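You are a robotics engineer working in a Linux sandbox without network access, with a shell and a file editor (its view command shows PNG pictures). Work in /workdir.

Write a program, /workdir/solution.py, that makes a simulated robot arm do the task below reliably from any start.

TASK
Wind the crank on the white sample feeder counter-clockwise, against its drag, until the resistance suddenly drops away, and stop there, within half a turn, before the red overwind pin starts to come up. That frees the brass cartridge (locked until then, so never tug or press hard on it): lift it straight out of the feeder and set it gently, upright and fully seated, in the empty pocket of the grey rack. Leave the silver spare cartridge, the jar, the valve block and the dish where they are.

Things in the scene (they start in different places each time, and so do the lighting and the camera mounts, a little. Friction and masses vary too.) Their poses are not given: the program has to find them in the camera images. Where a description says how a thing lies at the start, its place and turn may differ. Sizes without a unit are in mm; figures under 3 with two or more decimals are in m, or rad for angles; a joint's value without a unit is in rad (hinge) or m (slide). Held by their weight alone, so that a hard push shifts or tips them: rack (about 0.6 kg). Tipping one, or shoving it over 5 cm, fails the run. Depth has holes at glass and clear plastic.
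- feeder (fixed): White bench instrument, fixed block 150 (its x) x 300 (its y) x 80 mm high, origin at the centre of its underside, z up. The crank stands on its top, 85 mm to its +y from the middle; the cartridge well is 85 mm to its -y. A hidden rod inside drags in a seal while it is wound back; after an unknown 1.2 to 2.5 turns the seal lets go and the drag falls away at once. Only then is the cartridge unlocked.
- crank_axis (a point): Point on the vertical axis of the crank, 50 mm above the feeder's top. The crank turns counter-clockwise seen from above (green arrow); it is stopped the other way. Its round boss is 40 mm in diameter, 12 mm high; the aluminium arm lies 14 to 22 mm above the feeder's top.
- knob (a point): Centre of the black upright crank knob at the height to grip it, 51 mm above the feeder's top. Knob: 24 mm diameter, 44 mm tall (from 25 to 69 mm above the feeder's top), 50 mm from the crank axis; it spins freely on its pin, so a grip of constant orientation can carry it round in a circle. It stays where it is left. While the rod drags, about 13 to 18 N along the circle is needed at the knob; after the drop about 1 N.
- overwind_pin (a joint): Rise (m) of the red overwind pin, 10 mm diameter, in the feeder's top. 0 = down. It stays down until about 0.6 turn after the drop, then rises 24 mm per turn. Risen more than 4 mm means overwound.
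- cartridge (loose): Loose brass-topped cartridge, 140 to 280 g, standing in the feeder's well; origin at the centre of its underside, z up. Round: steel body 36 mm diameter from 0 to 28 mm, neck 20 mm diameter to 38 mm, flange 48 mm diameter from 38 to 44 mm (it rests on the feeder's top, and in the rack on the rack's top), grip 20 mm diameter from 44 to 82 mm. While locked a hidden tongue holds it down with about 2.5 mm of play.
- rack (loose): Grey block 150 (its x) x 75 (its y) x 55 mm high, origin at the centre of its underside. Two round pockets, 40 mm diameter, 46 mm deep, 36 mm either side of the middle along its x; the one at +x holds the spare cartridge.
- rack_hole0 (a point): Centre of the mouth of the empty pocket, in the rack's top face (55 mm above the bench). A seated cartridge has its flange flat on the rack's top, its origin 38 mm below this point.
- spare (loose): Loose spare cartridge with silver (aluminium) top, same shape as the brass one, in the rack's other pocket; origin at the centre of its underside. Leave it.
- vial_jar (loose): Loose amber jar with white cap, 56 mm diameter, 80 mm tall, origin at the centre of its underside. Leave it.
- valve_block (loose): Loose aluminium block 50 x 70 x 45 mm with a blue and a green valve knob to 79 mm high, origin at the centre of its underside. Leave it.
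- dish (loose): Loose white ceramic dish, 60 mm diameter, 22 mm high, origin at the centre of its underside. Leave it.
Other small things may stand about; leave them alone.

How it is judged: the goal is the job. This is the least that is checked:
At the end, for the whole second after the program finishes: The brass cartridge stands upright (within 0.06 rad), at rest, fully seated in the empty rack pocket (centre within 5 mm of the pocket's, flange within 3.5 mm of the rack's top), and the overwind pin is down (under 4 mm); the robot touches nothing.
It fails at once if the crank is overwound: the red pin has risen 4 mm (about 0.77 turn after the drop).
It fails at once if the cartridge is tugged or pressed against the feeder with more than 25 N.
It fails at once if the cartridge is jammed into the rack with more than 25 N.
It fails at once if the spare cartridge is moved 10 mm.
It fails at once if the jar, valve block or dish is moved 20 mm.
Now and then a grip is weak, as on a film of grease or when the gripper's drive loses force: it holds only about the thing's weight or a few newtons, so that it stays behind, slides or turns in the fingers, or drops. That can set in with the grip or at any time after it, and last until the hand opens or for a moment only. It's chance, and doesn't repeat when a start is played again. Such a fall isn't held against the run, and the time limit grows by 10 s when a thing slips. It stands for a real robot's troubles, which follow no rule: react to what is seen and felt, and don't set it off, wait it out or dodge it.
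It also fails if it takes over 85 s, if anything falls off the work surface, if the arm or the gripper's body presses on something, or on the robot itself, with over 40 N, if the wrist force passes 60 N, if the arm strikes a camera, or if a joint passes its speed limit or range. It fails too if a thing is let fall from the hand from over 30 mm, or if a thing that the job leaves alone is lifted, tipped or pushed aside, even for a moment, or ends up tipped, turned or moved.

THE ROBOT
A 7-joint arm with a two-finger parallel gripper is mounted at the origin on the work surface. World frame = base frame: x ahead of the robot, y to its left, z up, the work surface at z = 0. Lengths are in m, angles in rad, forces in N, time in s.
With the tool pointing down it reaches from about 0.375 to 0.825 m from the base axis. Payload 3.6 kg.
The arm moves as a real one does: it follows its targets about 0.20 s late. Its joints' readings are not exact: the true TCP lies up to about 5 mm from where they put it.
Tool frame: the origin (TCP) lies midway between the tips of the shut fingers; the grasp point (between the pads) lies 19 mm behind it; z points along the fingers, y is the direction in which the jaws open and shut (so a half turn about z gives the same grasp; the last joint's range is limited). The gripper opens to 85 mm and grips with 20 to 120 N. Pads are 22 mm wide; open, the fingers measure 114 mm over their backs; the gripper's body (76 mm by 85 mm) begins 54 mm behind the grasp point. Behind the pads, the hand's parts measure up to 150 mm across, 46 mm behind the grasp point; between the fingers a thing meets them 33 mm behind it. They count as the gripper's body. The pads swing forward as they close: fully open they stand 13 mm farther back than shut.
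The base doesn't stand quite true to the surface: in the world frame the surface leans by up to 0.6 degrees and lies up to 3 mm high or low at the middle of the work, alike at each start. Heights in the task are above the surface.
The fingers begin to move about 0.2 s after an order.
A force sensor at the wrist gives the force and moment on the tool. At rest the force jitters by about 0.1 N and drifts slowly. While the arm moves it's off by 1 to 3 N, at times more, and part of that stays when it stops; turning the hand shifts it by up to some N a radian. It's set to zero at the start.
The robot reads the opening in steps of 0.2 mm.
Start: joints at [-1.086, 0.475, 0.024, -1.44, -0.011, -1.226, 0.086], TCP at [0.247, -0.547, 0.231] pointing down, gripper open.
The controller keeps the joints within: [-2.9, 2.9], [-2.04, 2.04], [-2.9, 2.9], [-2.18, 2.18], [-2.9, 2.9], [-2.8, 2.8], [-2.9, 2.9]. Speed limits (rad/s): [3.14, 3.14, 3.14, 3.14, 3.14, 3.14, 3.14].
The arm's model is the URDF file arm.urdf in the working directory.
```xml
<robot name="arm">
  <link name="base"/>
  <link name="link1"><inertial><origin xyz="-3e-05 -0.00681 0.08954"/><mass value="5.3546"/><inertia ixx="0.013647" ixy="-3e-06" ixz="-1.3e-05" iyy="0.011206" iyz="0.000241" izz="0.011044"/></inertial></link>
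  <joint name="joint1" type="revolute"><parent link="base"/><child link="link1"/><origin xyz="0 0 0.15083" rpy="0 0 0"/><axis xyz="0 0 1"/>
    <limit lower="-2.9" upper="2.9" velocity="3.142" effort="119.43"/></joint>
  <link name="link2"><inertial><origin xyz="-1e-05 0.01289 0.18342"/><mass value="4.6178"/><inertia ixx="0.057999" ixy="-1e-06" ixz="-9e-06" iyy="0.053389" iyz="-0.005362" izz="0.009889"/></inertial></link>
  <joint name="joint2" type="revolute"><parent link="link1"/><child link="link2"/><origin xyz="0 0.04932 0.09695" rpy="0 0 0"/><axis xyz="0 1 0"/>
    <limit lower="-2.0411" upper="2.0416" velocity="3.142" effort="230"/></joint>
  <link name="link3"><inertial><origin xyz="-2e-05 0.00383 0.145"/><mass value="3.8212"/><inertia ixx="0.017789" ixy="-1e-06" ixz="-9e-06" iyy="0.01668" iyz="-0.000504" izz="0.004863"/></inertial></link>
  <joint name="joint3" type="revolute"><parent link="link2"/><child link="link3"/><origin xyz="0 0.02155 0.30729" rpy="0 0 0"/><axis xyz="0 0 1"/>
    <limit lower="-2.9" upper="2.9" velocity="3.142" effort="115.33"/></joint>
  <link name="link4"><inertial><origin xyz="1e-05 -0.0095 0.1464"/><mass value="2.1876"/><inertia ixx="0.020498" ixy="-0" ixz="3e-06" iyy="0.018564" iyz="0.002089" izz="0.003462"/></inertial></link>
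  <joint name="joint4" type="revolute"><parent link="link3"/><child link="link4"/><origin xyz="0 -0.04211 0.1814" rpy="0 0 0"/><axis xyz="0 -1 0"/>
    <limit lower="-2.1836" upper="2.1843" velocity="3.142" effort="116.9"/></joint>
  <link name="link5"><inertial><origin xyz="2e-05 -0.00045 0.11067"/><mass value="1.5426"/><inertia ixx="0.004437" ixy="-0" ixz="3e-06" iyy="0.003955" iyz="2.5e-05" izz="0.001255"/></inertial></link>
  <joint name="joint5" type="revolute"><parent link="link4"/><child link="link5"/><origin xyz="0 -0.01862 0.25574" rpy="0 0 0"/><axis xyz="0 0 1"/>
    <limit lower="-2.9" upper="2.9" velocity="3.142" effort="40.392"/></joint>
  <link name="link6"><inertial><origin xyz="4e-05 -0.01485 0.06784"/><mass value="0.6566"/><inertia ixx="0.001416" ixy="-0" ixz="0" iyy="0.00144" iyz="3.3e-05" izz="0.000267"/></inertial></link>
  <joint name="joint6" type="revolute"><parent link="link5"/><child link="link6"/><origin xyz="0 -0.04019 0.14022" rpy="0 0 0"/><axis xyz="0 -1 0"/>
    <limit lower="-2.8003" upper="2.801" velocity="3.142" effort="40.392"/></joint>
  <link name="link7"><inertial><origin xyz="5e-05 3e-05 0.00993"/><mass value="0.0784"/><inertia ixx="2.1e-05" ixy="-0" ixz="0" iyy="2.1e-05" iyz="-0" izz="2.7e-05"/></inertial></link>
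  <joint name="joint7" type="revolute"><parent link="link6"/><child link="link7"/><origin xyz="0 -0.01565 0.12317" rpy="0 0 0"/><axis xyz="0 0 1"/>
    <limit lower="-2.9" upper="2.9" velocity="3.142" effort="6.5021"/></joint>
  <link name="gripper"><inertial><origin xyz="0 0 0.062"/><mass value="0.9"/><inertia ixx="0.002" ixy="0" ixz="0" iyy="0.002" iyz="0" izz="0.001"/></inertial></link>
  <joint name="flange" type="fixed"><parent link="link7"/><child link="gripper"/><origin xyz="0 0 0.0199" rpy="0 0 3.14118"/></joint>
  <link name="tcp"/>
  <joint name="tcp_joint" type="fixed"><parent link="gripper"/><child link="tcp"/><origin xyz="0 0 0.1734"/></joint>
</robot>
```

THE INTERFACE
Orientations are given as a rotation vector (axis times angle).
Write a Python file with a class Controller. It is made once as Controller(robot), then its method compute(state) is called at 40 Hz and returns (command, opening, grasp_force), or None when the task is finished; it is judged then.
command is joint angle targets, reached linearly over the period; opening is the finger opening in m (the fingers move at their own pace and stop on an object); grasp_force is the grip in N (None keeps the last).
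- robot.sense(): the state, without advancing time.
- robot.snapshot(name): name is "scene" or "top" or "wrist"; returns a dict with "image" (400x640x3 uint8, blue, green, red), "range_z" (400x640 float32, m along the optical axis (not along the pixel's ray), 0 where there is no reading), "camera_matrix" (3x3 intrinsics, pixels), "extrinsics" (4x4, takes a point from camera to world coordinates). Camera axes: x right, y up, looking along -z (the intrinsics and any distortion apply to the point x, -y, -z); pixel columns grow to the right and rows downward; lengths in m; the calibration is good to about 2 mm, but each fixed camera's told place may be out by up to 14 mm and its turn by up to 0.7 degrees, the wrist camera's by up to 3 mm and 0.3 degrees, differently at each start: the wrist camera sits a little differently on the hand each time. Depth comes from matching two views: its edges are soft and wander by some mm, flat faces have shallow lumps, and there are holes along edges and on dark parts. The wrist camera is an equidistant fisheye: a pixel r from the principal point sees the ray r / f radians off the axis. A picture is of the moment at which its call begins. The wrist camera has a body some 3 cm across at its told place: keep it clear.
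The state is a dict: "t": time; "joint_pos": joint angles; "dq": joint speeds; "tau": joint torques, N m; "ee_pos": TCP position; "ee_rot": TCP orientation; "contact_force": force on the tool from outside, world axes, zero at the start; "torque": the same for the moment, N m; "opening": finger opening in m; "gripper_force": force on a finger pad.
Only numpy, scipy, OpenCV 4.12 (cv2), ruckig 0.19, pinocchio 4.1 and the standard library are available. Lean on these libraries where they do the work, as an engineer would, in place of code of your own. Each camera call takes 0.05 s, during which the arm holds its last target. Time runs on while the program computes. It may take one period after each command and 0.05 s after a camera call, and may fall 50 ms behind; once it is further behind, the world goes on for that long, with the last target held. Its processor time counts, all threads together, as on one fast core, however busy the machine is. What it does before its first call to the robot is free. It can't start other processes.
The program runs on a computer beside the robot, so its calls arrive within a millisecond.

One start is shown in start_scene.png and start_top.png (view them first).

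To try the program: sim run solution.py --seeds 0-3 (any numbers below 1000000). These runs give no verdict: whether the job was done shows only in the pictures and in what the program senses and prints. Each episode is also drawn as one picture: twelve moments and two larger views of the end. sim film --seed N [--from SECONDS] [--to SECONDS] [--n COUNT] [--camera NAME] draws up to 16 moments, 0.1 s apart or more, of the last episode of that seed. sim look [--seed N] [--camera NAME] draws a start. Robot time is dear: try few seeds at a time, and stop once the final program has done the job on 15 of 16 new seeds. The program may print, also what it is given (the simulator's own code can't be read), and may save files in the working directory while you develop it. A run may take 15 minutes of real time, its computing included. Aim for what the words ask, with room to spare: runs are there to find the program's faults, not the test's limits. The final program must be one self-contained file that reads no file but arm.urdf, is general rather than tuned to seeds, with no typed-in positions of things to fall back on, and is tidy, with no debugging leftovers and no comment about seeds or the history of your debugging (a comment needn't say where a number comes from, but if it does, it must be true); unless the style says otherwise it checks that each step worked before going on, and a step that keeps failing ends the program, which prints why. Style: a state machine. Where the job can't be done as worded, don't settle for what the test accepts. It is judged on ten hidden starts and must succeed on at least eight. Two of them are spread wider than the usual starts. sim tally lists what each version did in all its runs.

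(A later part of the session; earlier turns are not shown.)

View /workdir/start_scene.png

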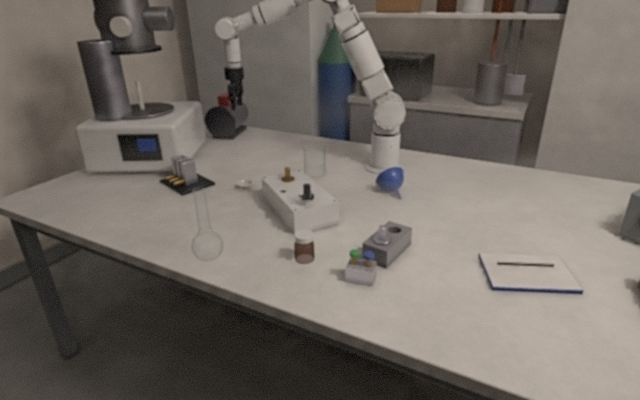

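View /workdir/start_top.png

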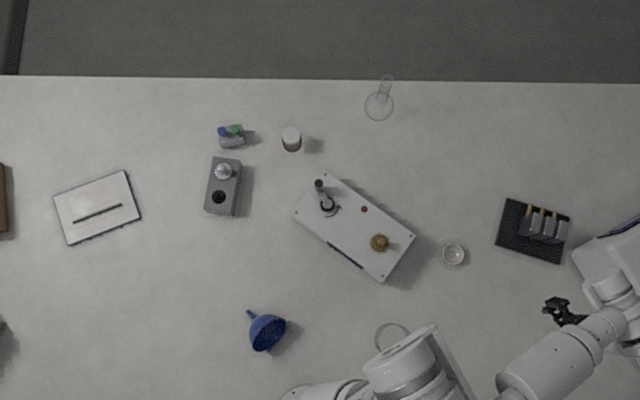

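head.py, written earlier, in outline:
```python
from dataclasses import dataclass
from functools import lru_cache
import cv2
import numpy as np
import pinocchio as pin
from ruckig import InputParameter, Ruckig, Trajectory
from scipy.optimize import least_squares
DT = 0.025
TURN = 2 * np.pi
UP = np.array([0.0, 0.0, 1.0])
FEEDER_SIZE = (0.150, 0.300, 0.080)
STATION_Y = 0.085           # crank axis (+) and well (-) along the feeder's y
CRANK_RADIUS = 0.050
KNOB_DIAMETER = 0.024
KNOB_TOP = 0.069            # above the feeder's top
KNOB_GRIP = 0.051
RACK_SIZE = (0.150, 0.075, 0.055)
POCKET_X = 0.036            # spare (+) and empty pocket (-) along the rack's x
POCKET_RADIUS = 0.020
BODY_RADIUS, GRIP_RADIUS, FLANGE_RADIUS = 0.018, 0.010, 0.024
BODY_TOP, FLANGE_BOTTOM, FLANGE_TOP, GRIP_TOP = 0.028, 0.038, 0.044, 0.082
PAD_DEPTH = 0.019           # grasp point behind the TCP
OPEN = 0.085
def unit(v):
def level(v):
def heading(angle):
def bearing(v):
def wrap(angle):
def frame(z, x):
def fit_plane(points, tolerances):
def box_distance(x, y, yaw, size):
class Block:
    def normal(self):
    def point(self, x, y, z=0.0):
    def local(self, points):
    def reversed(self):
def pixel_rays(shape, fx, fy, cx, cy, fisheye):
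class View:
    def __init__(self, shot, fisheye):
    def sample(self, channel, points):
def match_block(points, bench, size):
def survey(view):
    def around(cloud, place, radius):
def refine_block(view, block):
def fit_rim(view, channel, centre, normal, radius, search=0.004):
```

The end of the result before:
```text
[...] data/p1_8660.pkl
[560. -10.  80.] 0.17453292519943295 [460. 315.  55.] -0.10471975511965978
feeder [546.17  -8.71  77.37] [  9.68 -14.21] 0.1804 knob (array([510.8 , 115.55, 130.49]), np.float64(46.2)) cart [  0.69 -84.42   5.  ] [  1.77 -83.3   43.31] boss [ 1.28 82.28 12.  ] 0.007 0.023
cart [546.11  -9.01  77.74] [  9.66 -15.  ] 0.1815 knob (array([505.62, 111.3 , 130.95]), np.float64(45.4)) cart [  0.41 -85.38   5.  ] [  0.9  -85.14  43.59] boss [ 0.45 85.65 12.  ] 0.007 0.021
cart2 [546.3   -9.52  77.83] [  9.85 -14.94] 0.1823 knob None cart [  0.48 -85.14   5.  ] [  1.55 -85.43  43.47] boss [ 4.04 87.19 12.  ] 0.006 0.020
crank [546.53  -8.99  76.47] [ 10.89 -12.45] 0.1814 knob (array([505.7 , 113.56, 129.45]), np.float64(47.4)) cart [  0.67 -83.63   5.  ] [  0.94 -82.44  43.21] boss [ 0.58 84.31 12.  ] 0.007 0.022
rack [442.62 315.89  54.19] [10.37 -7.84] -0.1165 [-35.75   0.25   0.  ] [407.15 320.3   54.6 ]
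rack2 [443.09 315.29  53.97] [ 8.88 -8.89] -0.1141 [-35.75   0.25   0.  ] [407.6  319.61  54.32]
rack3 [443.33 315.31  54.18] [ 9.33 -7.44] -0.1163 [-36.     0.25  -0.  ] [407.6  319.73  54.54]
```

```bash
cd /workdir; cat > arm.py <<'E'


# ------------------------------------------------------------------ motion

class Arm:
    """The commanded TCP pose and the joint targets that give it."""

    def __init__(self, joints):
        self.model = pin.buildModelFromUrdf("arm.urdf")
        self.data = self.model.createData()
        self.tcp = self.model.getFrameId("tcp")
        self.joints = np.array(joints, float)
        self.pos, self.rot = self.forward(self.joints)

    def forward(self, joints):
        pin.framesForwardKinematics(self.model, self.data, joints)
        pose = self.data.oMf[self.tcp]
        return pose.translation.copy(), pose.rotation.copy()

    def inverse(self, joints, pos, rot):
        """Damped least squares from nearby joints; the spare freedom keeps the elbow upright."""
        for _ in range(3):
            now_pos, now_rot = self.forward(joints)
            error = np.concatenate([pos - now_pos, pin.log3(rot @ now_rot.T)])
            jac = pin.computeFrameJacobian(self.model, self.data, joints, self.tcp,
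                                           pin.LOCAL_WORLD_ALIGNED)
            relax = -0.01 * joints * [0, 0, 1, 0, 0, 0, 0]
            step = jac.T @ np.linalg.solve(jac @ jac.T + 1e-4 * np.eye(6), error - jac @ relax)
            joints = np.clip(joints + step + relax, self.model.lowerPositionLimit + 0.03,
                             self.model.upperPositionLimit - 0.03)
        return joints

    def aim(self, pos, rot=None):
        self.pos, self.rot = pos, self.rot if rot is None else rot
        step = self.inverse(self.joints, self.pos, self.rot) - self.joints
        self.joints = self.joints + step / max(1.0, abs(step).max() / (2.0 * DT))

    def line(self, pos, rot=None, speed=0.45, accel=1.2):
        """Move straight to a pose, one period per iteration."""
        start_pos, start_rot = self.pos, self.rot
        turn = np.zeros(3) if rot is None else pin.log3(rot @ start_rot.T)
        length = max(np.linalg.norm(pos - start_pos), 0.25 * np.linalg.norm(turn), 1e-6)
        limits, profile = InputParameter(1), Trajectory(1)
        limits.current_position, limits.target_position = [0.0], [length]
        limits.max_velocity, limits.max_acceleration, limits.max_jerk = [speed], [accel], [8 * accel]
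        Ruckig(1).calculate(limits, profile)
        for t in np.arange(DT, profile.duration + DT, DT):
            share = profile.at_time(min(t, profile.duration))[0][0] / length
            self.aim(start_pos + share * (pos - start_pos), pin.exp3(share * turn) @ start_rot)
            yield
E
cat head.py arm.py > probe2.py; cat >> probe2.py <<'E'
import pickle,time
np.set_printoptions(precision=4,suppress=True,linewidth=150)
class Controller:
    def __init__(s,robot):
        s.r=robot;s.arm=Arm(robot.sense()['joint_pos']);s.g=s.run();s.op=.085;s.gf=40;s.log=[];s.shots={};s.ph='';s.zero=np.zeros(3)
    def compute(s,st):
        s.st=st;s.F=st['contact_force']-s.zero;s.log.append((st,s.arm.pos.copy(),s.ph,s.F))
        try: next(s.g)
        except StopIteration:
            s.dump();return None
        return s.arm.joints,s.op,s.gf
    def dump(s): pickle.dump((s.shots,s.log,s.fd),open('data/p2_%s.pkl'%s.id,'wb'))
    def wait(s,t):
        for _ in range(int(t/DT)): yield
    def relax(s,t):
        for _ in range(int(t/DT)):
            s.arm.aim(s.arm.pos+s.F*.00015*DT);yield
    def snap(s,n,w=.5):
        yield from s.wait(w)
        s.shots[n]=(s.r.snapshot('wrist'),s.st);return View(s.shots[n][0],True)
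    def run(s):
        top=s.r.snapshot('top');s.id=int(top['image'].sum())%10**4
        F,K=survey(View(top,False));yield
        a=s.arm;x=K.axes[:,0];R=frame(-UP,x)
        yield from a.line(a.pos+[0,0,.05])
        yield from a.line(K.point(-.036,0,.16)-.03*x,R)
        yield from a.line(K.point(-.036,0,.1)-.03*x,R);v=yield from s.snap('rack')
        K=refine_block(v,K);hole=fit_rim(v,v.hsv[...,2],K.point(-.036,0),K.normal,.02)
        yield from a.line(K.point(-.036,0,.16)-.03*x,R)
        yield from a.line(F.point(0,.05,.13)-.04*x);v=yield from s.snap('feeder')
        F=s.fd=refine_block(v,F);k=find_knob(v,F);l=F.local(k);th=np.arctan2(l[1]-.085,l[0])
        k2=fit_rim(v,v.hsv[...,2],k+F.normal*.018,F.normal,.012);print(l,F.local(k2))
        c=F.point(0,.085,.051-.019);u=lambda t:F.axes@heading(t)
        R=frame(-K.normal,x);s.op=.05
        yield from a.line(c+.05*u(th)+UP*.06,R);yield from s.snap('knob0')
        yield from a.line(c+.05*u(th),speed=.1);yield from s.snap('knob1')
        s.zero=s.st['contact_force'].copy();s.ph='close';s.op=0;s.gf=80
        yield from s.relax(1.5);yield from s.snap('knob2',0)
        c=a.pos-.05*u(th);s.ph='wind';w=0;th0=th;low=0
        while th-th0<3*TURN:
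            w=min(w+1.5*DT,1.3);th+=w*DT
            r=unit(level(s.st['ee_pos']-c));t=np.cross(UP,r)
            c=c+(r*(s.F@r)+UP*s.F[2])*.00015*DT
            a.aim(c+.05*u(th));yield
            low=low+1 if (-s.F@t<6 and th-th0>1) else 0
            if low>20 or np.linalg.norm(s.F)>45:break
        print('turns',(th-th0)/TURN);s.ph='stop'
        yield from s.snap('knob3');s.op=.05;yield from s.wait(.6);s.ph=''
        yield from a.line(a.pos+UP*.07)
        yield from a.line(F.point(0,-.085,.1)-.03*x);v=yield from s.snap('cart')
        F=refine_block(v,F);p=fit_rim(v,v.hsv[...,1],F.point(0,-.085,.006),F.normal,.024)
        yield from a.line(p+UP*.05);yield from a.line(p+UP*.007,speed=.1);yield from s.snap('cart1')
        s.zero=s.st['contact_force'].copy();s.ph='close2';s.op=0;s.gf=40
        yield from s.relax(1.5);yield from s.snap('cart2',0);s.ph='lift';off=a.pos-p;s.dump()
        for _ in a.line(a.pos+F.normal*.006,speed=.005):
            yield
            if np.linalg.norm(s.F)>12:return
        yield from a.line(a.pos+F.normal*.045,speed=.04);yield from s.snap('held');s.ph='carry'
        yield from a.line(a.pos+UP*.075)
        g=hole+UP*.013;yield from a.line(np.r_[g[:2],a.pos[2]],speed=.3);yield from s.snap('held2')
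        yield from a.line(g+UP*.048);yield from s.snap('held3');s.zero=s.st['contact_force'].copy();s.ph='insert';s.dump()
        for _ in a.line(g-UP*.005,speed=.008):
            yield
            if s.F[2]>4:break
        yield from s.snap('seated');s.ph='rel';s.op=.05;yield from s.wait(.7);s.ph=''
        yield from a.line(a.pos+UP*.08);yield from s.snap('end')
E
sim run probe2.py --seeds 0; cat > t2.py <<'E'
from head import *
import pickle,glob,sys
np.set_printoptions(precision=1,suppress=True,linewidth=170)
class U(pickle.Unpickler):
    def find_class(s,m,n): return Block if n=='Block' else super().find_class(m,n)
S,L,F=U(open(glob.glob('data/p2_*')[0],'rb')).load()
c=F.point(0,.085)
for i,(st,p,ph,f) in enumerate(L):
    if ph and i%{'wind':6,'carry':8}.get(ph,4)==0:
        r=unit(level(st['ee_pos']-c));t=np.cross(UP,r)
        print('%.2f'%st['t'],ph,p*1e3,(st['ee_pos']-p)*1e3,f,'%.1f %.0f'%(st['opening']*1e3,st['gripper_force']),np.array([f@r,f@t,1e3*np.linalg.norm(level(st['ee_pos']-c))]) if ph=='wind' else '')
ns=['knob0','knob2','knob3','cart2','held','held3','seated','end']
cv2.imwrite('m.png',np.vstack([np.hstack([S[n][0]['image'] for n in ns[i:i+2]]) for i in(0,2,4,6)]))
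E
python3 t2.py
```

```text
seed 0: ran (47.36 s, 0.51 s of it while the program computed)
  peaks (forces smoothed over 0.04 s; joint_speed as a share of its limit): {'wrist_N': 24.33, 'joint_speed': 0.31}
  printed:
    [-0.0189  0.1285  0.051 ] [-0.0192  0.1291  0.069 ]
    turns 2.4526274089658373
seed 0 drawn, picture: /workdir/pics/film_6_0.png
1 run
9.76 close [503.6 115.9 110.6] [0.1 0.  0.1] [-0.1 -0.1  0.1] 50.1 0 
9.86 close [503.6 115.9 110.6] [0.1 0.  0.1] [-0.3  0.  -0. ] 50.1 0 
9.96 close [503.6 115.9 110.6] [ 0. -0.  0.] [ 0.  -0.1  0.2] 47.6 0 
10.06 close [503.6 115.9 110.6] [-0. -0. -0.] [0.1 0.2 0.1] 33.0 0 
10.16 close [503.6 115.9 110.7] [-0.1 -0.2  0.1] [-0.3  0.9  4.2] 22.3 80 
10.26 close [503.5 115.9 110.7] [-0.1 -0.2  0. ] [-0.2 -0.1  5.3] 22.3 80 
10.36 close [503.6 115.9 110.8] [-0.1 -0.2 -0.1] [ 0.1 -0.3  4.9] 22.3 80 
10.46 close [503.6 115.9 110.9] [-0.1 -0.2 -0.1] [ 0.2 -0.3  4.7] 22.3 80 
10.56 close [503.6 115.9 111. ] [-0.1 -0.2 -0.2] [ 0.2 -0.2  4.5] 22.3 80 
10.66 close [503.6 115.9 111. ] [-0.1 -0.2 -0.2] [ 1.1 -0.4  3.9] 22.3 80 
10.76 close [503.6 115.9 111.1] [-0.2 -0.2 -0.3] [ 1.  -0.5  3.7] 22.3 80 
10.86 close [503.6 115.9 111.1] [-0.2 -0.2 -0.3] [ 1.2 -0.3  3.7] 22.3 80 
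10.96 close [503.6 115.9 111.2] [-0.3 -0.2 -0.4] [ 1.1 -0.3  3.4] 22.3 80 
11.06 close [503.6 115.9 111.2] [-0.4 -0.3 -0.4] [ 1.6 -0.4  3.2] 22.3 80 
11.16 close [503.7 115.9 111.3] [-0.5 -0.3 -0.5] [ 0.7 -0.2  3.6] 22.3 80 
11.31 wind [503.6 115.9 111.3] [-0.4 -0.3 -0.5] [ 0.5 -0.4  2.2] 22.3 80 [-0.6 -0.1 49.4]
11.46 wind [502.6 115.1 111.4] [ 0.6  0.5 -0.5] [ 0.9 -0.4  1.4] 22.3 80 [-0.8 -0.5 49.4]
11.61 wind [500.2 113.4 111.4] [ 2.9  2.2 -0.5] [0.8 0.2 1.1] 22.3 80 [-0.2 -0.8 49.4]
11.76 wind [496.8 110.3 111.5] [ 5.6  4.8 -0.7] [3.4 1.  4.5] 22.3 80 [-1.1 -3.4 49.4]
11.91 wind [492.5 105.6 111.5] [ 7.1  7.5 -0.6] [ 8.7  1.8 -0.9] 22.3 79 [-4.1 -7.8 49.5]
12.06 wind [488.1  98.9 111.4] [ 8.2 11.3 -0.5] [10.6  4.6 -3.5] 22.3 79 [ -4.2 -10.8  49.5]
12.21 wind [484.3  90.1 111.3] [ 6.9 14.1 -0.4] [6.7 5.2 0.1] 22.3 79 [-2.3 -8.2 49.6]
12.36 wind [482.1  80.6 111.2] [ 5.  17.2 -0.4] [4.7 7.5 1.5] 22.3 79 [-0.7 -8.8 49.6]
12.51 wind [481.8  70.9 111.2] [ 1.8 18.4 -0.4] [ 0.6 10.8  4.8] 22.3 79 [  2.6 -10.5  49.7]
12.66 wind [483.3  61.3 111.2] [-1.8 18.5 -0.5] [-2.5  9.   7.7] 22.3 80 [ 3.4 -8.7 49.8]
12.81 wind [486.6  52.2 111.2] [-5.3 18.3 -0.6] [-3.3 11.5  7.8] 22.3 80 [  2.2 -11.8  50. ]
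12.96 wind [491.7  43.9 111.2] [-8.6 16.4 -0.5] [-1.9  8.   3.7] 22.3 80 [-0.5 -8.2 50.1]
13.11 wind [498.3  36.8 111. ] [-11.8  15.   -0.3] [-1.9  8.2 -2.1] 22.3 79 [-2.  -8.2 50.2]
13.26 wind [506.2  31.1 110.8] [-14.5  12.5  -0.2] [-4.   8.9 -0.1] 22.3 79 [-2.4 -9.4 50.2]
13.41 wind [515.1  27.  110.7] [-16.8   9.7  -0.2] [-5.4  5.6  1.8] 22.3 79 [-0.7 -7.7 50.2]
13.56 wind [524.5  24.7 110.7] [-18.5   6.5  -0.3] [-9.3  4.2  5.1] 22.3 80 [  1.  -10.1  50.2]
13.71 wind [534.3  24.3 110.7] [-19.    2.9  -0.3] [-7.9  1.   3.3] 22.3 80 [ 1.6 -7.8 50.2]
13.86 wind [543.9  25.7 110.7] [-19.8  -0.6  -0.4] [-11.4  -0.5   5.8] 22.3 80 [  2.1 -11.2  50.2]
14.01 wind [553.   29.  110.7] [-18.7  -4.4  -0.5] [-8.1 -0.   3. ] 22.3 80 [-0.5 -8.1 50.3]
14.16 wind [561.4  34.  110.8] [-18.6  -8.2  -0.7] [-11.3  -0.4   4.9] 22.3 80 [ -2.3 -11.1  50.4]
14.31 wind [568.6  40.6 110.9] [-16.4 -11.6  -0.7] [-8.1 -0.8  1.9] 22.3 80 [-2.7 -7.7 50.4]
14.46 wind [574.3  48.5 111. ] [-15.5 -15.9  -0.9] [-11.6  -1.5   3.8] 22.3 80 [ -5.1 -10.5  50.5]
14.61 wind [578.5  57.3 111.1] [-12.4 -18.7  -0.9] [-6.6 -3.8 -0.4] 22.3 79 [-1.8 -7.4 50.4]
14.76 wind [580.8  66.8 111.2] [-10.2 -23.2  -0.9] [-7.1 -6.  -2.2] 22.3 79 [-1.8 -9.1 50.3]
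14.91 wind [581.3  76.5 111.2] [ -6.4 -26.1  -0.7] [-2.  -8.5 -7. ] 22.3 79 [ 2.4 -8.4 50.2]
15.06 wind [580.1  86.1 111.2] [ -1.7 -27.7  -0.6] [  1.6 -12.3  -8.3] 22.3 79 [  5.6 -11.1  50. ]
15.21 wind [577.1  95.3 111. ] [  3.3 -26.7  -0.1] [ 12.  -10.4 -14.9] 22.3 79 [13.2 -8.8 49.7]
15.36 wind [572.5 103.7 110.8] [  8.  -24.7   0.1] [ 15.1  -6.6 -15.6] 22.3 79 [14.5 -7.9 49.6]
15.51 wind [566.3 111.  110.7] [ 12.3 -22.   -0.1] [14.7 -6.8 -4.4] 22.3 80 [ 12.1 -10.7  49.6]
15.66 wind [558.8 117.  110.8] [ 15.1 -17.4  -0.1] [16.5 -3.4 -3.4] 22.3 80 [ 12.6 -11.2  49.5]
15.81 wind [550.3 121.4 110.9] [ 15.9 -11.9  -0.3] [12.6  1.2 -0.2] 22.3 81 [ 9.8 -8.  49.4]
15.96 wind [541.  124.1 111. ] [17.3 -8.3 -0.2] [14.9  2.7 -2.5] 22.3 80 [ 10.5 -10.9  49.2]
16.11 wind [531.4 124.9 111.1] [16.4 -3.8 -0.4] [10.8  1.6  0.5] 22.3 81 [ 5.2 -9.6 49.2]
16.26 wind [521.7 123.7 111.2] [15.7 -0.1 -0.5] [8.3 1.2 2. ] 22.3 81 [ 2.2 -8.1 49.2]
16.41 wind [512.5 120.6 111.3] [15.1  3.3 -0.4] [9.2 1.3 0.2] 22.3 81 [ 0.7 -9.3 49.2]
16.56 wind [504.1 115.8 111.3] [13.7  6.4 -0.5] [7.1 1.5 0.9] 22.3 81 [-0.5 -7.2 49.3]
16.71 wind [496.7 109.4 111.3] [12.7  9.6 -0.4] [ 9.   4.7 -0.6] 22.3 81 [  0.3 -10.1  49.3]
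16.86 wind [490.7 101.7 111.2] [10.3 12.3 -0.4] [6.9 3.4 1.1] 22.3 81 [-1.5 -7.5 49.4]
17.01 wind [486.4  93.  111.2] [ 8.4 15.3 -0.3] [7.2 6.9 0.7] 22.3 81 [ -0.6 -10.   49.4]
17.16 wind [483.8  83.6 111.2] [ 5.1 17.1 -0.4] [2.  8.4 4.7] 22.3 81 [ 2.7 -8.2 49.5]
17.31 wind [483.   74.  111.2] [ 2.1 19.2 -0.4] [-1.3 12.2  6.6] 22.3 81 [  5.8 -10.8  49.5]
17.46 wind [484.   64.3 111.2] [-2.  18.8 -0.5] [-3.3 10.4  7.7] 22.3 82 [ 5.  -9.7 49.7]
17.61 wind [486.9  55.1 111.3] [-5.6 18.5 -0.7] [-9.1  8.6 12.5] 22.3 82 [ 8.8 -8.9 49.8]
17.76 wind [491.4  46.6 111.4] [-9.  16.7 -0.8] [-6.6  9.3  9.2] 22.3 82 [  4.2 -10.6  50. ]
17.91 wind [497.7  39.1 111.3] [-12.1  14.6  -0.5] [-2.8  6.8 -1.7] 22.3 81 [-0.3 -7.3 50.1]
18.06 wind [505.3  33.1 111.1] [-15.1  12.7  -0.4] [-7.   8.6  1.5] 22.3 81 [  0.7 -11.1  50.1]
18.21 wind [513.9  28.6 111. ] [-17.    9.4  -0.4] [-7.7  4.3  1.7] 22.3 81 [ 2.1 -8.6 50.2]
18.36 wind [523.3  25.8 111. ] [-19.1   6.7  -0.5] [-10.2   2.4   5.8] 22.3 81 [ 3.4 -9.9 50.2]
18.51 wind [532.9  24.9 110.9] [-19.4   2.9  -0.5] [-9.7  0.5  3.6] 22.3 81 [ 2.9 -9.2 50.2]
18.66 wind [542.6  25.9 110.9] [-19.7  -0.6  -0.5] [-8.1 -1.3  1.5] 22.3 81 [ 2.6 -7.8 50.2]
18.81 wind [551.9  28.8 110.9] [-19.4  -4.2  -0.6] [-9.5 -0.3  3.3] 22.3 81 [ 0.  -9.5 50.3]
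18.96 wind [560.4  33.5 111. ] [-18.1  -7.7  -0.7] [-7.4 -0.3  1.1] 22.3 81 [-1.3 -7.3 50.3]
19.11 wind [567.9  39.7 111. ] [-17.4 -11.4  -0.8] [-10.3  -0.9   2.8] 22.3 81 [-3.2 -9.9 50.4]
19.26 wind [574.   47.4 111.1] [-15.4 -14.8  -0.9] [-9.  -0.7  1. ] 22.3 81 [-4.3 -7.9 50.4]
19.41 wind [578.5  56.  111.2] [-13.4 -18.4  -1. ] [-8.9 -3.5  0.1] 22.3 81 [-3.4 -8.9 50.4]
19.56 wind [581.3  65.4 111.3] [-11.5 -22.9  -1. ] [-7.7 -4.9 -1. ] 22.3 81 [-2.8 -8.8 50.4]
19.71 wind [582.2  75.1 111.3] [ -7.5 -25.3  -0.9] [-4.2 -7.3 -5.1] 22.3 80 [-0.1 -8.4 50.2]
19.86 wind [581.3  84.8 111.3] [ -3.2 -27.2  -0.7] [ 0.6 -9.2 -9. ] 22.3 80 [ 3.8 -8.5 50.1]
20.01 wind [578.6  94.1 111.2] [  1.6 -27.2  -0.4] [  8.5 -11.6 -13.7] 22.3 79 [ 10.3 -10.1  49.8]
20.16 wind [574.3 102.6 111. ] [  6.4 -25.5  -0.1] [ 13.3  -8.2 -14.6] 22.3 79 [13.  -8.8 49.7]
20.31 wind [568.4 110.2 110.9] [ 10.8 -23.   -0.3] [11.4 -4.9 -4.2] 22.3 80 [ 9.9 -7.6 49.7]
20.46 wind [561.1 116.5 111. ] [ 14.1 -19.3  -0.3] [14.4 -3.6 -4.1] 22.3 80 [11.2 -9.7 49.6]
20.61 wind [552.8 121.3 111. ] [ 15.7 -14.1  -0.4] [13.4 -2.2 -1.5] 22.3 81 [  8.7 -10.4  49.5]
20.76 wind [543.6 124.4 111.1] [16.6 -9.8 -0.4] [11.3  1.8 -0.8] 22.3 81 [ 8.1 -8.1 49.3]
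20.91 wind [534.  125.5 111.2] [16.7 -5.6 -0.4] [11.8  1.8 -1.7] 22.3 81 [  6.3 -10.1  49.2]
21.06 wind [524.4 124.8 111.3] [15.9 -1.6 -0.5] [8.6 1.4 1. ] 22.3 81 [ 3.  -8.2 49.2]
21.21 wind [515.  122.1 111.3] [15.8  1.9 -0.5] [11.2  1.8 -1. ] 22.3 81 [  1.8 -11.2  49.2]
21.36 wind [506.4 117.7 111.4] [14.   5.2 -0.6] [8.1 1.1 0.7] 22.3 81 [-0.7 -8.1 49.3]
21.51 wind [498.8 111.6 111.4] [13.4  8.7 -0.4] [10.9  4.3 -2.7] 22.3 81 [ -0.2 -11.7  49.3]
21.66 wind [492.5 104.2 111.3] [10.8 11.5 -0.4] [ 7.5  3.7 -0.5] 22.3 81 [-1.2 -8.3 49.4]
21.81 wind [487.8  95.6 111.2] [ 9.3 15.  -0.3] [ 9.4  7.6 -1.6] 22.3 81 [ -1.  -12.1  49.4]
21.96 wind [484.7  86.4 111.2] [ 5.8 16.8 -0.4] [3.4 9.  3.3] 22.3 81 [ 2.4 -9.3 49.5]
22.11 wind [483.5  76.8 111.2] [ 2.8 19.2 -0.4] [-0.3  9.9  6.1] 22.3 82 [ 4.5 -8.8 49.5]
22.26 wind [484.1  67.1 111.2] [-1.4 19.2 -0.5] [-3.7 11.8  8.6] 22.3 82 [  6.4 -10.6  49.6]
22.41 wind [486.6  57.7 111.3] [-5.2 18.  -0.7] [-9.8  8.4 12.9] 22.3 82 [ 9.9 -8.2 49.7]
22.56 wind [490.7  49.  111.5] [-8.7 17.1 -0.9] [-10.6   9.3  12.6] 22.3 82 [  8.8 -11.   49.9]
22.71 wind [496.6  41.3 111.5] [-11.8  14.5  -0.6] [-3.5  6.4 -0.3] 22.3 81 [ 0.9 -7.3 50. ]
22.86 wind [503.9  34.9 111.3] [-14.4  11.9  -0.5] [-2.9  3.6 -2.6] 22.3 81 [ 0.4 -4.6 50.1]
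23.01 wind [512.4  30.1 111.1] [-16.5   9.   -0.4] [-6.7  3.5  0.5] 22.3 81 [ 2.2 -7.2 50.1]
23.16 wind [521.6  26.9 110.9] [-13.8   3.4  -0.2] [ 1.   1.6 -7.1] 22.3 80 [-1.9  0.1 50.2]
23.31 wind [531.2  25.7 110.6] [-13.1   0.6  -0. ] [ 1.   0.  -7.4] 22.3 80 [-0.3  0.9 50.2]
23.46 wind [540.9  26.3 110.4] [-13.4  -1.6   0.1] [-0.2 -0.9 -5.3] 22.3 80 [ 0.9 -0.1 50.2]
23.61 stop [547.3  27.8 110.3] [-10.5  -2.8   0.2] [-0.6 -2.6 -4.8] 22.3 80 
23.71 stop [547.3  27.8 110.3] [-4.4 -1.8  0.2] [-0.1 -2.9 -4. ] 22.3 80 
23.81 stop [547.3  27.8 110.3] [-0.7 -0.7  0.1] [ 1.5 -2.4 -4.2] 22.3 80 
23.91 stop [547.3  27.8 110.3] [ 0.1 -0.5  0.2] [ 1.2 -3.2 -4.3] 22.3 80 
24.01 stop [547.3  27.8 110.3] [ 0.3 -0.4  0.2] [ 0.9 -3.4 -4.2] 22.3 80 
24.16 stop [547.3  27.8 110.3] [ 0.3 -0.4  0.2] [ 1.2 -3.4 -4.2] 22.3 80 
24.26 stop [547.3  27.8 110.3] [ 0.3 -0.4  0.2] [ 1.4 -3.4 -4.3] 22.3 80 
24.36 stop [547.3  27.8 110.3] [-0.3  0.2  0.2] [-0.3 -0.2  0. ] 28.3 0 
24.46 stop [547.3  27.8 110.3] [-0.6  2.2  0.3] [-0.3 -0.1  0.3] 43.2 0 
24.56 stop [547.3  27.8 110.3] [-0.8  4.6  0.2] [-0.1  0.3  0.4] 50.1 0 
24.66 stop [547.3  27.8 110.3] [-0.6  4.4  0.2] [0.  0.3 0.2] 50.1 0 
28.46 close2 [562.2 -92.8  89.3] [ 0.1 -0.1  0.1] [-0.1  0.1 -0.2] 50.1 0 
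28.56 close2 [562.2 -92.8  89.3] [ 0.1 -0.1  0.1] [-0.1 -0.2 -0.1] 50.1 0 
28.66 close2 [562.2 -92.8  89.3] [ 0. -0.  0.] [ 0.1 -0.2 -0.2] 44.1 0 
28.76 close2 [562.2 -92.8  89.3] [0. 0. 0.] [ 0.   0.  -0.1] 29.3 0 
28.86 close2 [562.2 -92.8  89.3] [0.1 0.1 0.1] [-0.4 -0.2  5.2] 18.8 41 
28.96 close2 [562.2 -92.8  89.4] [0.1 0.1 0. ] [-0.1  0.1  4.3] 18.8 41 
29.06 close2 [562.2 -92.8  89.5] [ 0.1  0.1 -0.1] [-0.3  0.   5.3] 18.8 41 
29.16 close2 [562.1 -92.8  89.6] [ 0.1  0.1 -0.1] [ 0.  -0.1  5.6] 18.8 41 
29.26 close2 [562.1 -92.8  89.6] [ 0.1  0.1 -0.2] [-0.3  0.1  5.6] 18.8 41 
29.36 close2 [562.1 -92.8  89.7] [ 0.1  0.1 -0.3] [-0.2 -0.1  5.9] 18.8 41 
29.46 close2 [562.1 -92.8  89.8] [ 0.1  0.1 -0.4] [-0.3  0.2  6.1] 18.8 41 
29.56 close2 [562.1 -92.8  89.9] [ 0.1  0.1 -0.5] [-0.3  0.1  6.2] 18.8 41 
29.66 close2 [562.1 -92.8  90. ] [ 0.1  0.1 -0.6] [-0.2 -0.1  6.4] 18.8 41 
29.76 close2 [562.1 -92.8  90.1] [ 0.1  0.1 -0.7] [-0.2  0.2  6.7] 18.8 41 
29.86 close2 [562.1 -92.8  90.2] [ 0.1  0.1 -0.8] [-0.1  0.2  6.8] 18.8 41 
30.01 lift [562.1 -92.8  90.4] [ 0.1  0.1 -1. ] [-0.2  0.1  7. ] 18.8 41 
30.11 lift [562.1 -92.8  90.9] [ 0.1  0.1 -1.5] [-0.2 -0.1  7. ] 18.8 41 
30.21 lift [562.1 -92.9  91.4] [ 0.1  0.1 -2. ] [-0.3  0.   7.1] 18.8 41 
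30.31 lift [562.1 -92.9  91.9] [ 0.1  0.1 -2.5] [-0.   0.1  7.3] 18.8 41 
30.41 lift [562.1 -92.9  92.4] [ 0.   0.1 -3. ] [ 0.3 -0.   7. ] 18.8 41 
30.51 lift [562.1 -92.9  92.9] [ 0.   0.1 -3.5] [ 1.5 -0.3  6.2] 18.8 41 
30.61 lift [562.2 -92.9  93.4] [-0.3  0.1 -4. ] [ 1.6 -0.3  6.5] 18.8 41 
30.71 lift [562.2 -92.9  93.9] [-0.6  0.2 -4.5] [ 1.5 -0.3  5.6] 18.8 41 
30.81 lift [562.2 -92.9  94.4] [-1.3  0.3 -4.9] [ 0.3 -0.1  1.1] 18.8 40 
30.91 lift [562.2 -92.9  94.9] [-1.9  0.5 -4.7] [ 0.2 -0.1 -1.7] 18.8 40 
31.01 lift [562.2 -92.9  95.4] [-2.   0.5 -3.9] [ 0.7  0.1 -2. ] 18.8 40 
31.11 lift [562.2 -92.9  95.9] [-1.6  0.3 -2.8] [-0.2 -0.2 -1.8] 18.8 40 
31.21 lift [562.2 -92.9  96.2] [-1.   0.1 -1.9] [-0.1 -0.1 -1.7] 18.8 40 
31.31 lift [562.2 -92.9  97.7] [-0.6  0.  -2.4] [ 0.2  0.1 -2. ] 18.8 40 
31.41 lift [562.2 -93.  101.7] [-0.5  0.1 -5.3] [-0.1 -0.  -1.9] 18.8 40 
31.51 lift [562.3 -93.1 105.7] [-0.3  0.2 -6.9] [-0.4  0.1 -1.6] 18.8 40 
31.61 lift [562.3 -93.1 109.7] [-0.2  0.1 -7.4] [-0.1 -0.  -1.7] 18.8 40 
31.71 lift [562.3 -93.2 113.7] [-0.1  0.1 -7.6] [-0.4  0.1 -1.9] 18.8 40 
31.81 lift [562.4 -93.2 117.7] [-0.1  0.1 -7.7] [-0.1  0.  -1.5] 18.8 40 
31.91 lift [562.4 -93.3 121.7] [-0.1  0.1 -7.7] [ 0.1 -0.2 -2.1] 18.8 40 
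32.01 lift [562.5 -93.4 125.7] [-0.1  0.1 -7.7] [-0.4  0.2 -1.6] 18.8 40 
32.11 lift [562.5 -93.4 129.7] [-0.1  0.1 -7.7] [-0.1  0.1 -1.9] 18.8 40 
32.21 lift [562.5 -93.5 133.7] [-0.1  0.1 -7.8] [-0.1 -0.1 -1.8] 18.8 40 
32.31 lift [562.6 -93.5 137.7] [-0.1  0.1 -7.8] [ 0.4 -0.3 -2.3] 18.8 40 
32.41 lift [562.6 -93.6 141. ] [-0.1  0.1 -7.1] [-0.1  0.3 -1.8] 18.8 40 
32.51 lift [562.6 -93.6 141.2] [ 0.   0.  -3.6] [ 0.   0.1 -1.7] 18.8 40 
32.61 lift [562.6 -93.6 141.2] [ 0.1  0.  -1.4] [-0.1 -0.4 -1.5] 18.8 40 
32.71 lift [562.6 -93.6 141.2] [-0.   0.  -0.6] [-0.1 -0.  -1.7] 18.8 40 
32.81 lift [562.6 -93.6 141.2] [-0.   0.  -0.3] [-0.1 -0.  -1.6] 18.8 40 
32.91 lift [562.6 -93.6 141.2] [-0.   0.  -0.1] [-0.2 -0.1 -1.7] 18.8 40 
33.06 carry [562.6 -93.6 141.3] [-0.   0.  -0.1] [-0.4 -0.1 -1.7] 18.8 40 
33.26 carry [562.6 -93.6 157.8] [ -0.3   0.  -15.3] [ 0.4  0.  -2.4] 18.8 40 
33.46 carry [562.6 -93.6 201.4] [ -0.1   0.  -37.7] [ 0.   0.6 -2.6] 18.8 40 
33.66 carry [562.6 -93.6 216.2] [  0.8  -0.1 -16.6] [ 0.5 -0.3 -0.6] 18.8 40 
33.86 carry [559.7 -85.7 216.2] [ 2.9 -7.8 -2.7] [ 0.3 -0.2 -1.3] 18.8 40 
34.06 carry [542.8 -40.9 216.2] [ 13.7 -47.4   1.1] [ 0.1 -4.2 -0.7] 18.8 40 
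34.26 carry [521.7  15.2 216.2] [ 21.4 -52.8   1.1] [-0.3 -1.2 -1.8] 18.8 40 
34.46 carry [500.6  71.4 216.2] [ 22.5 -52.8   1.3] [ 0.2 -0.1 -1.9] 18.8 40 
34.66 carry [479.5 127.6 216.2] [ 22.4 -51.5   1.4] [-0.6  0.1 -1.5] 18.8 40 
34.86 carry [458.3 183.7 216.2] [ 22.1 -51.7   1.4] [-0.1  1.  -1.5] 18.8 40 
35.06 carry [437.2 239.9 216.2] [ 21.9 -51.8   1.4] [-0.  -0.5 -2.3] 18.8 40 
35.26 carry [416.7 294.4 216.2] [ 18.6 -52.    1.7] [-0.1 -1.2 -0.9] 18.8 40 
35.46 carry [407.3 319.5 216.2] [  8.5 -26.3   2.4] [-1.1 -0.2 -1.3] 18.8 40 
35.66 carry [407.1 320.1 216.2] [-0.1 -2.9  1.8] [-0.3  0.7 -1.6] 18.8 40 
35.86 carry [407.1 320.1 216.2] [-0.3 -0.3  0.6] [-0.4 -0.2 -1.7] 18.8 40 
36.11 carry [407.1 320.1 216.2] [ 0.1 -0.2  0.1] [-0.2 -0.2 -1.4] 18.8 40 
36.31 carry [407.1 320.1 199.6] [ 0.2 -0.6 15.8] [-0.3 -0.4 -1.3] 18.8 40 
36.51 carry [407.1 320.1 147.8] [ 2.1  1.4 46.3] [ 0.7 -0.4 -0.9] 18.8 40 
36.71 carry [407.1 320.1 116.8] [ 1.5  0.9 32. ] [-0.2 -0.3 -2.7] 18.8 40 
36.91 carry [407.1 320.1 115.5] [0.8 0.5 6.9] [ 0.3 -0.1 -2.6] 18.8 40 
37.11 carry [407.1 320.1 115.5] [0.4 0.3 1.4] [-0.1 -0.4 -1.6] 18.8 40 
37.31 carry [407.1 320.1 115.5] [0.2 0.1 0.4] [ 0.1 -0.3 -1.5] 18.8 40 
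37.46 insert [407.1 320.1 114.9] [0.1 0.1 0.8] [-0.  -0.   0.1] 18.8 40 
37.56 insert [407.1 320.1 114.1] [0.1 0.  1.3] [-0.   0.2 -0. ] 18.8 40 
37.66 insert [407.1 320.1 113.3] [0.1 0.  1.5] [-0.2 -0.1 -0. ] 18.8 40 
37.76 insert [407.1 320.1 112.5] [0.  0.  1.5] [-0.2  0.   0. ] 18.8 40 
37.86 insert [407.1 320.1 111.7] [0.  0.  1.5] [-0.4  0.1 -0. ] 18.8 40 
37.96 insert [407.1 320.1 110.9] [-0.   0.   1.5] [ 0.   0.2 -0.1] 18.8 40 
38.06 insert [407.1 320.1 110.1] [-0.   0.   1.5] [-0.2  0.5 -0.3] 18.8 40 
38.16 insert [407.1 320.1 109.3] [-0.   0.   1.6] [-0.1  0.1 -0.2] 18.8 40 
38.26 insert [407.1 320.1 108.5] [-0.   0.   1.6] [-0.1  0.3 -0.2] 18.8 40 
38.36 insert [407.1 320.1 107.7] [-0.   0.   1.6] [-0.   0.1  0. ] 18.8 40 
38.46 insert [407.1 320.1 106.9] [-0.   0.   1.6] [0.  0.2 0. ] 18.8 40 
38.56 insert [407.1 320.1 106.1] [-0.   0.   1.5] [-0.1  0.2 -0.1] 18.8 40 
38.66 insert [407.1 320.1 105.3] [0.  0.  1.6] [-0.3  0.4 -0.1] 18.8 40 
38.76 insert [407.1 320.1 104.5] [-0.   0.   1.5] [0.1 0.1 0. ] 18.8 40 
38.86 insert [407.1 320.1 103.7] [-0.   0.   1.6] [-0.2  0.3 -0. ] 18.8 40 
38.96 insert [407.1 320.1 102.9] [-0.   0.   1.6] [ 0.2  0.5 -0. ] 18.8 40 
39.06 insert [407.1 320.1 102.1] [0.  0.  1.6] [-0.1  0.4 -0.1] 18.8 40 
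39.16 insert [407.1 320.1 101.3] [-0.   0.   1.5] [-0.2  0.5 -0.2] 18.8 40 
39.26 insert [407.1 320.1 100.5] [-0.   0.   1.6] [-0.2  0.4 -0.3] 18.8 40 
39.36 insert [407.1 320.1  99.7] [-0.   0.   1.5] [-0.3  0.6 -0.1] 18.8 40 
39.46 insert [407.1 320.1  98.9] [-0.   0.   1.6] [-0.1  0.4  0.1] 18.8 40 
39.56 insert [407.1 320.1  98.1] [-0.   0.   1.6] [-0.   0.3 -0.2] 18.8 40 
39.66 insert [407.1 320.1  97.3] [0.  0.  1.6] [-0.2  0.4  0. ] 18.8 40 
39.76 insert [407.1 320.1  96.5] [0.  0.  1.6] [-0.3  0.1  0.1] 18.8 40 
39.86 insert [407.1 320.1  95.7] [-0.   0.   1.6] [-0.2  0.4  0. ] 18.8 40 
39.96 insert [407.1 320.1  94.9] [0.  0.  1.6] [-0.3  0.5 -0.2] 18.8 40 
40.06 insert [407.1 320.1  94.1] [0.  0.  1.6] [-0.2  0.4 -0.3] 18.8 40 
40.16 insert [407.1 320.1  93.3] [0.  0.  1.6] [-0.3  0.3 -0.2] 18.8 40 
40.26 insert [407.1 320.1  92.5] [0.  0.  1.6] [-0.2  0.2 -0. ] 18.8 40 
40.36 insert [407.1 320.1  91.7] [-0.   0.   1.6] [-0.1  0.3 -0.1] 18.8 40 
40.46 insert [407.1 320.1  90.9] [0.  0.  1.6] [-0.1  0.5  0. ] 18.8 40 
40.56 insert [407.1 320.1  90.1] [-0.   0.   1.6] [ 0.   0.3 -0. ] 18.8 40 
40.66 insert [407.1 320.1  89.3] [-0.  -0.   1.6] [0.1 0.2 0.1] 18.8 40 
40.76 insert [407.1 320.1  88.5] [-0.   0.   1.6] [-0.1  0.4 -0. ] 18.8 40 
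40.86 insert [407.1 320.1  87.7] [-0.   0.   1.6] [-0.3  0.4  0.1] 18.8 40 
40.96 insert [407.1 320.1  86.9] [-0.   0.   1.6] [-0.1  0.2  0.1] 18.8 40 
41.06 insert [407.1 320.1  86.1] [-0.   0.   1.6] [-0.3  0.2 -0.1] 18.8 40 
41.16 insert [407.1 320.1  85.3] [-0.   0.   1.6] [0.1 0.  0. ] 18.8 40 
41.26 insert [407.1 320.1  84.5] [0.  0.  1.6] [ 0.1  0.2 -0. ] 18.8 40 
41.36 insert [407.1 320.1  83.7] [0.  0.  1.6] [-0.2  0.3 -0.3] 18.8 40 
41.46 insert [407.1 320.1  82.9] [-0.   0.   1.6] [ 0.   0.2 -0.4] 18.8 40 
41.56 insert [407.1 320.1  82.1] [-0.   0.   1.6] [-0.2  0.4  0. ] 18.8 40 
41.66 insert [407.1 320.1  81.3] [0.  0.  1.6] [-0.1  0.5 -0.2] 18.8 40 
41.76 insert [407.1 320.1  80.5] [0.  0.  1.6] [-0.2  0.6 -0.1] 18.8 40 
41.86 insert [407.1 320.1  79.7] [0.  0.  1.6] [-0.4  0.1 -0. ] 18.8 40 
41.96 insert [407.1 320.1  78.9] [0.  0.  1.6] [-0.1  0.   0. ] 18.8 40 
42.06 insert [407.1 320.1  78.1] [-0.   0.   1.6] [ 0.   0.1 -0.1] 18.8 40 
42.16 insert [407.1 320.1  77.3] [0.  0.  1.6] [-0.   0.2 -0.3] 18.8 40 
42.26 insert [407.1 320.1  76.5] [-0.  -0.   1.6] [-0.1  0.3 -0.1] 18.8 40 
42.36 insert [407.1 320.1  75.7] [0.  0.  1.6] [-0.1 -0.1 -0.2] 18.8 40 
42.46 insert [407.1 320.1  74.9] [0.  0.  1.6] [-0.2  0.1 -0.3] 18.8 40 
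42.56 insert [407.1 320.1  74.1] [-0.   0.   1.6] [-0.3  0.3 -0.1] 18.8 40 
42.66 insert [407.1 320.1  73.3] [0.  0.  1.6] [ 0.1  0.3 -0.1] 18.8 40 
42.76 insert [407.1 320.1  72.5] [0.  0.  1.6] [-0.1  0.2 -0.2] 18.8 40 
42.86 insert [407.1 320.1  71.7] [-0.   0.   1.6] [-0.1  0.5 -0. ] 18.8 40 
42.96 insert [407.1 320.1  70.9] [0.  0.  1.6] [-0.1  0.3 -0.2] 18.8 40 
43.06 insert [407.1 320.1  70.1] [-0.   0.   1.6] [-0.2  0.3  0. ] 18.8 40 
43.16 insert [407.1 320.1  69.3] [-0.   0.   1.6] [-0.1  0.4 -0.1] 18.8 40 
43.26 insert [407.1 320.1  68.5] [0.  0.  1.6] [-0.2  0.3  0. ] 18.8 40 
43.36 insert [407.1 320.1  67.7] [0.  0.  1.6] [-0.2  0.5 -0.1] 18.8 40 
43.46 insert [407.1 320.1  66.9] [0.  0.  1.6] [-0.3  0.4 -0.1] 18.8 40 
43.56 insert [407.1 320.1  66.1] [0.  0.  1.6] [-0.1  0.5 -0.1] 18.8 40 
43.66 insert [407.1 320.1  65.7] [0.  0.1 1.7] [-1.2  0.7  8.3] 18.8 41 
43.76 insert [407.1 320.1  65.7] [0.1 0.1 1.6] [-3.2 -0.1 13.3] 18.8 41 
43.86 insert [407.1 320.1  65.7] [0.1 0.1 1.6] [-3.9 -0.5 14.8] 18.8 42 
43.96 insert [407.1 320.1  65.7] [0.1 0.1 1.6] [-4.2 -0.8 15.3] 18.8 42 
44.06 insert [407.1 320.1  65.7] [0.2 0.2 1.6] [-3.4 -0.8 15.1] 18.8 42 
44.21 rel [407.1 320.1  65.7] [0.2 0.2 1.6] [-3.6 -0.8 15. ] 18.8 42 
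44.31 rel [407.1 320.1  65.7] [0.2 0.2 1.6] [-3.4 -0.7 15.1] 18.8 42 
44.41 rel [407.1 320.1  65.7] [0.4 0.3 0.8] [-0.3  0.3  0.8] 24.6 0 
44.51 rel [407.1 320.1  65.7] [0.1 0.1 0.1] [-0.1  0.3  1.3] 39.4 0 
44.61 rel [407.1 320.1  65.7] [ 0.  0. -0.] [-0.2  0.2  1.6] 49.8 0 
44.71 rel [407.1 320.1  65.7] [ 0.   0.  -0.1] [-0.3  0.2  1.4] 50.1 0 
44.81 rel [407.1 320.1  65.7] [ 0.   0.  -0.1] [-0.3  0.3  1.5] 50.1 0
```

View /workdir/m.png

View /workdir/pics/film_6_0.png

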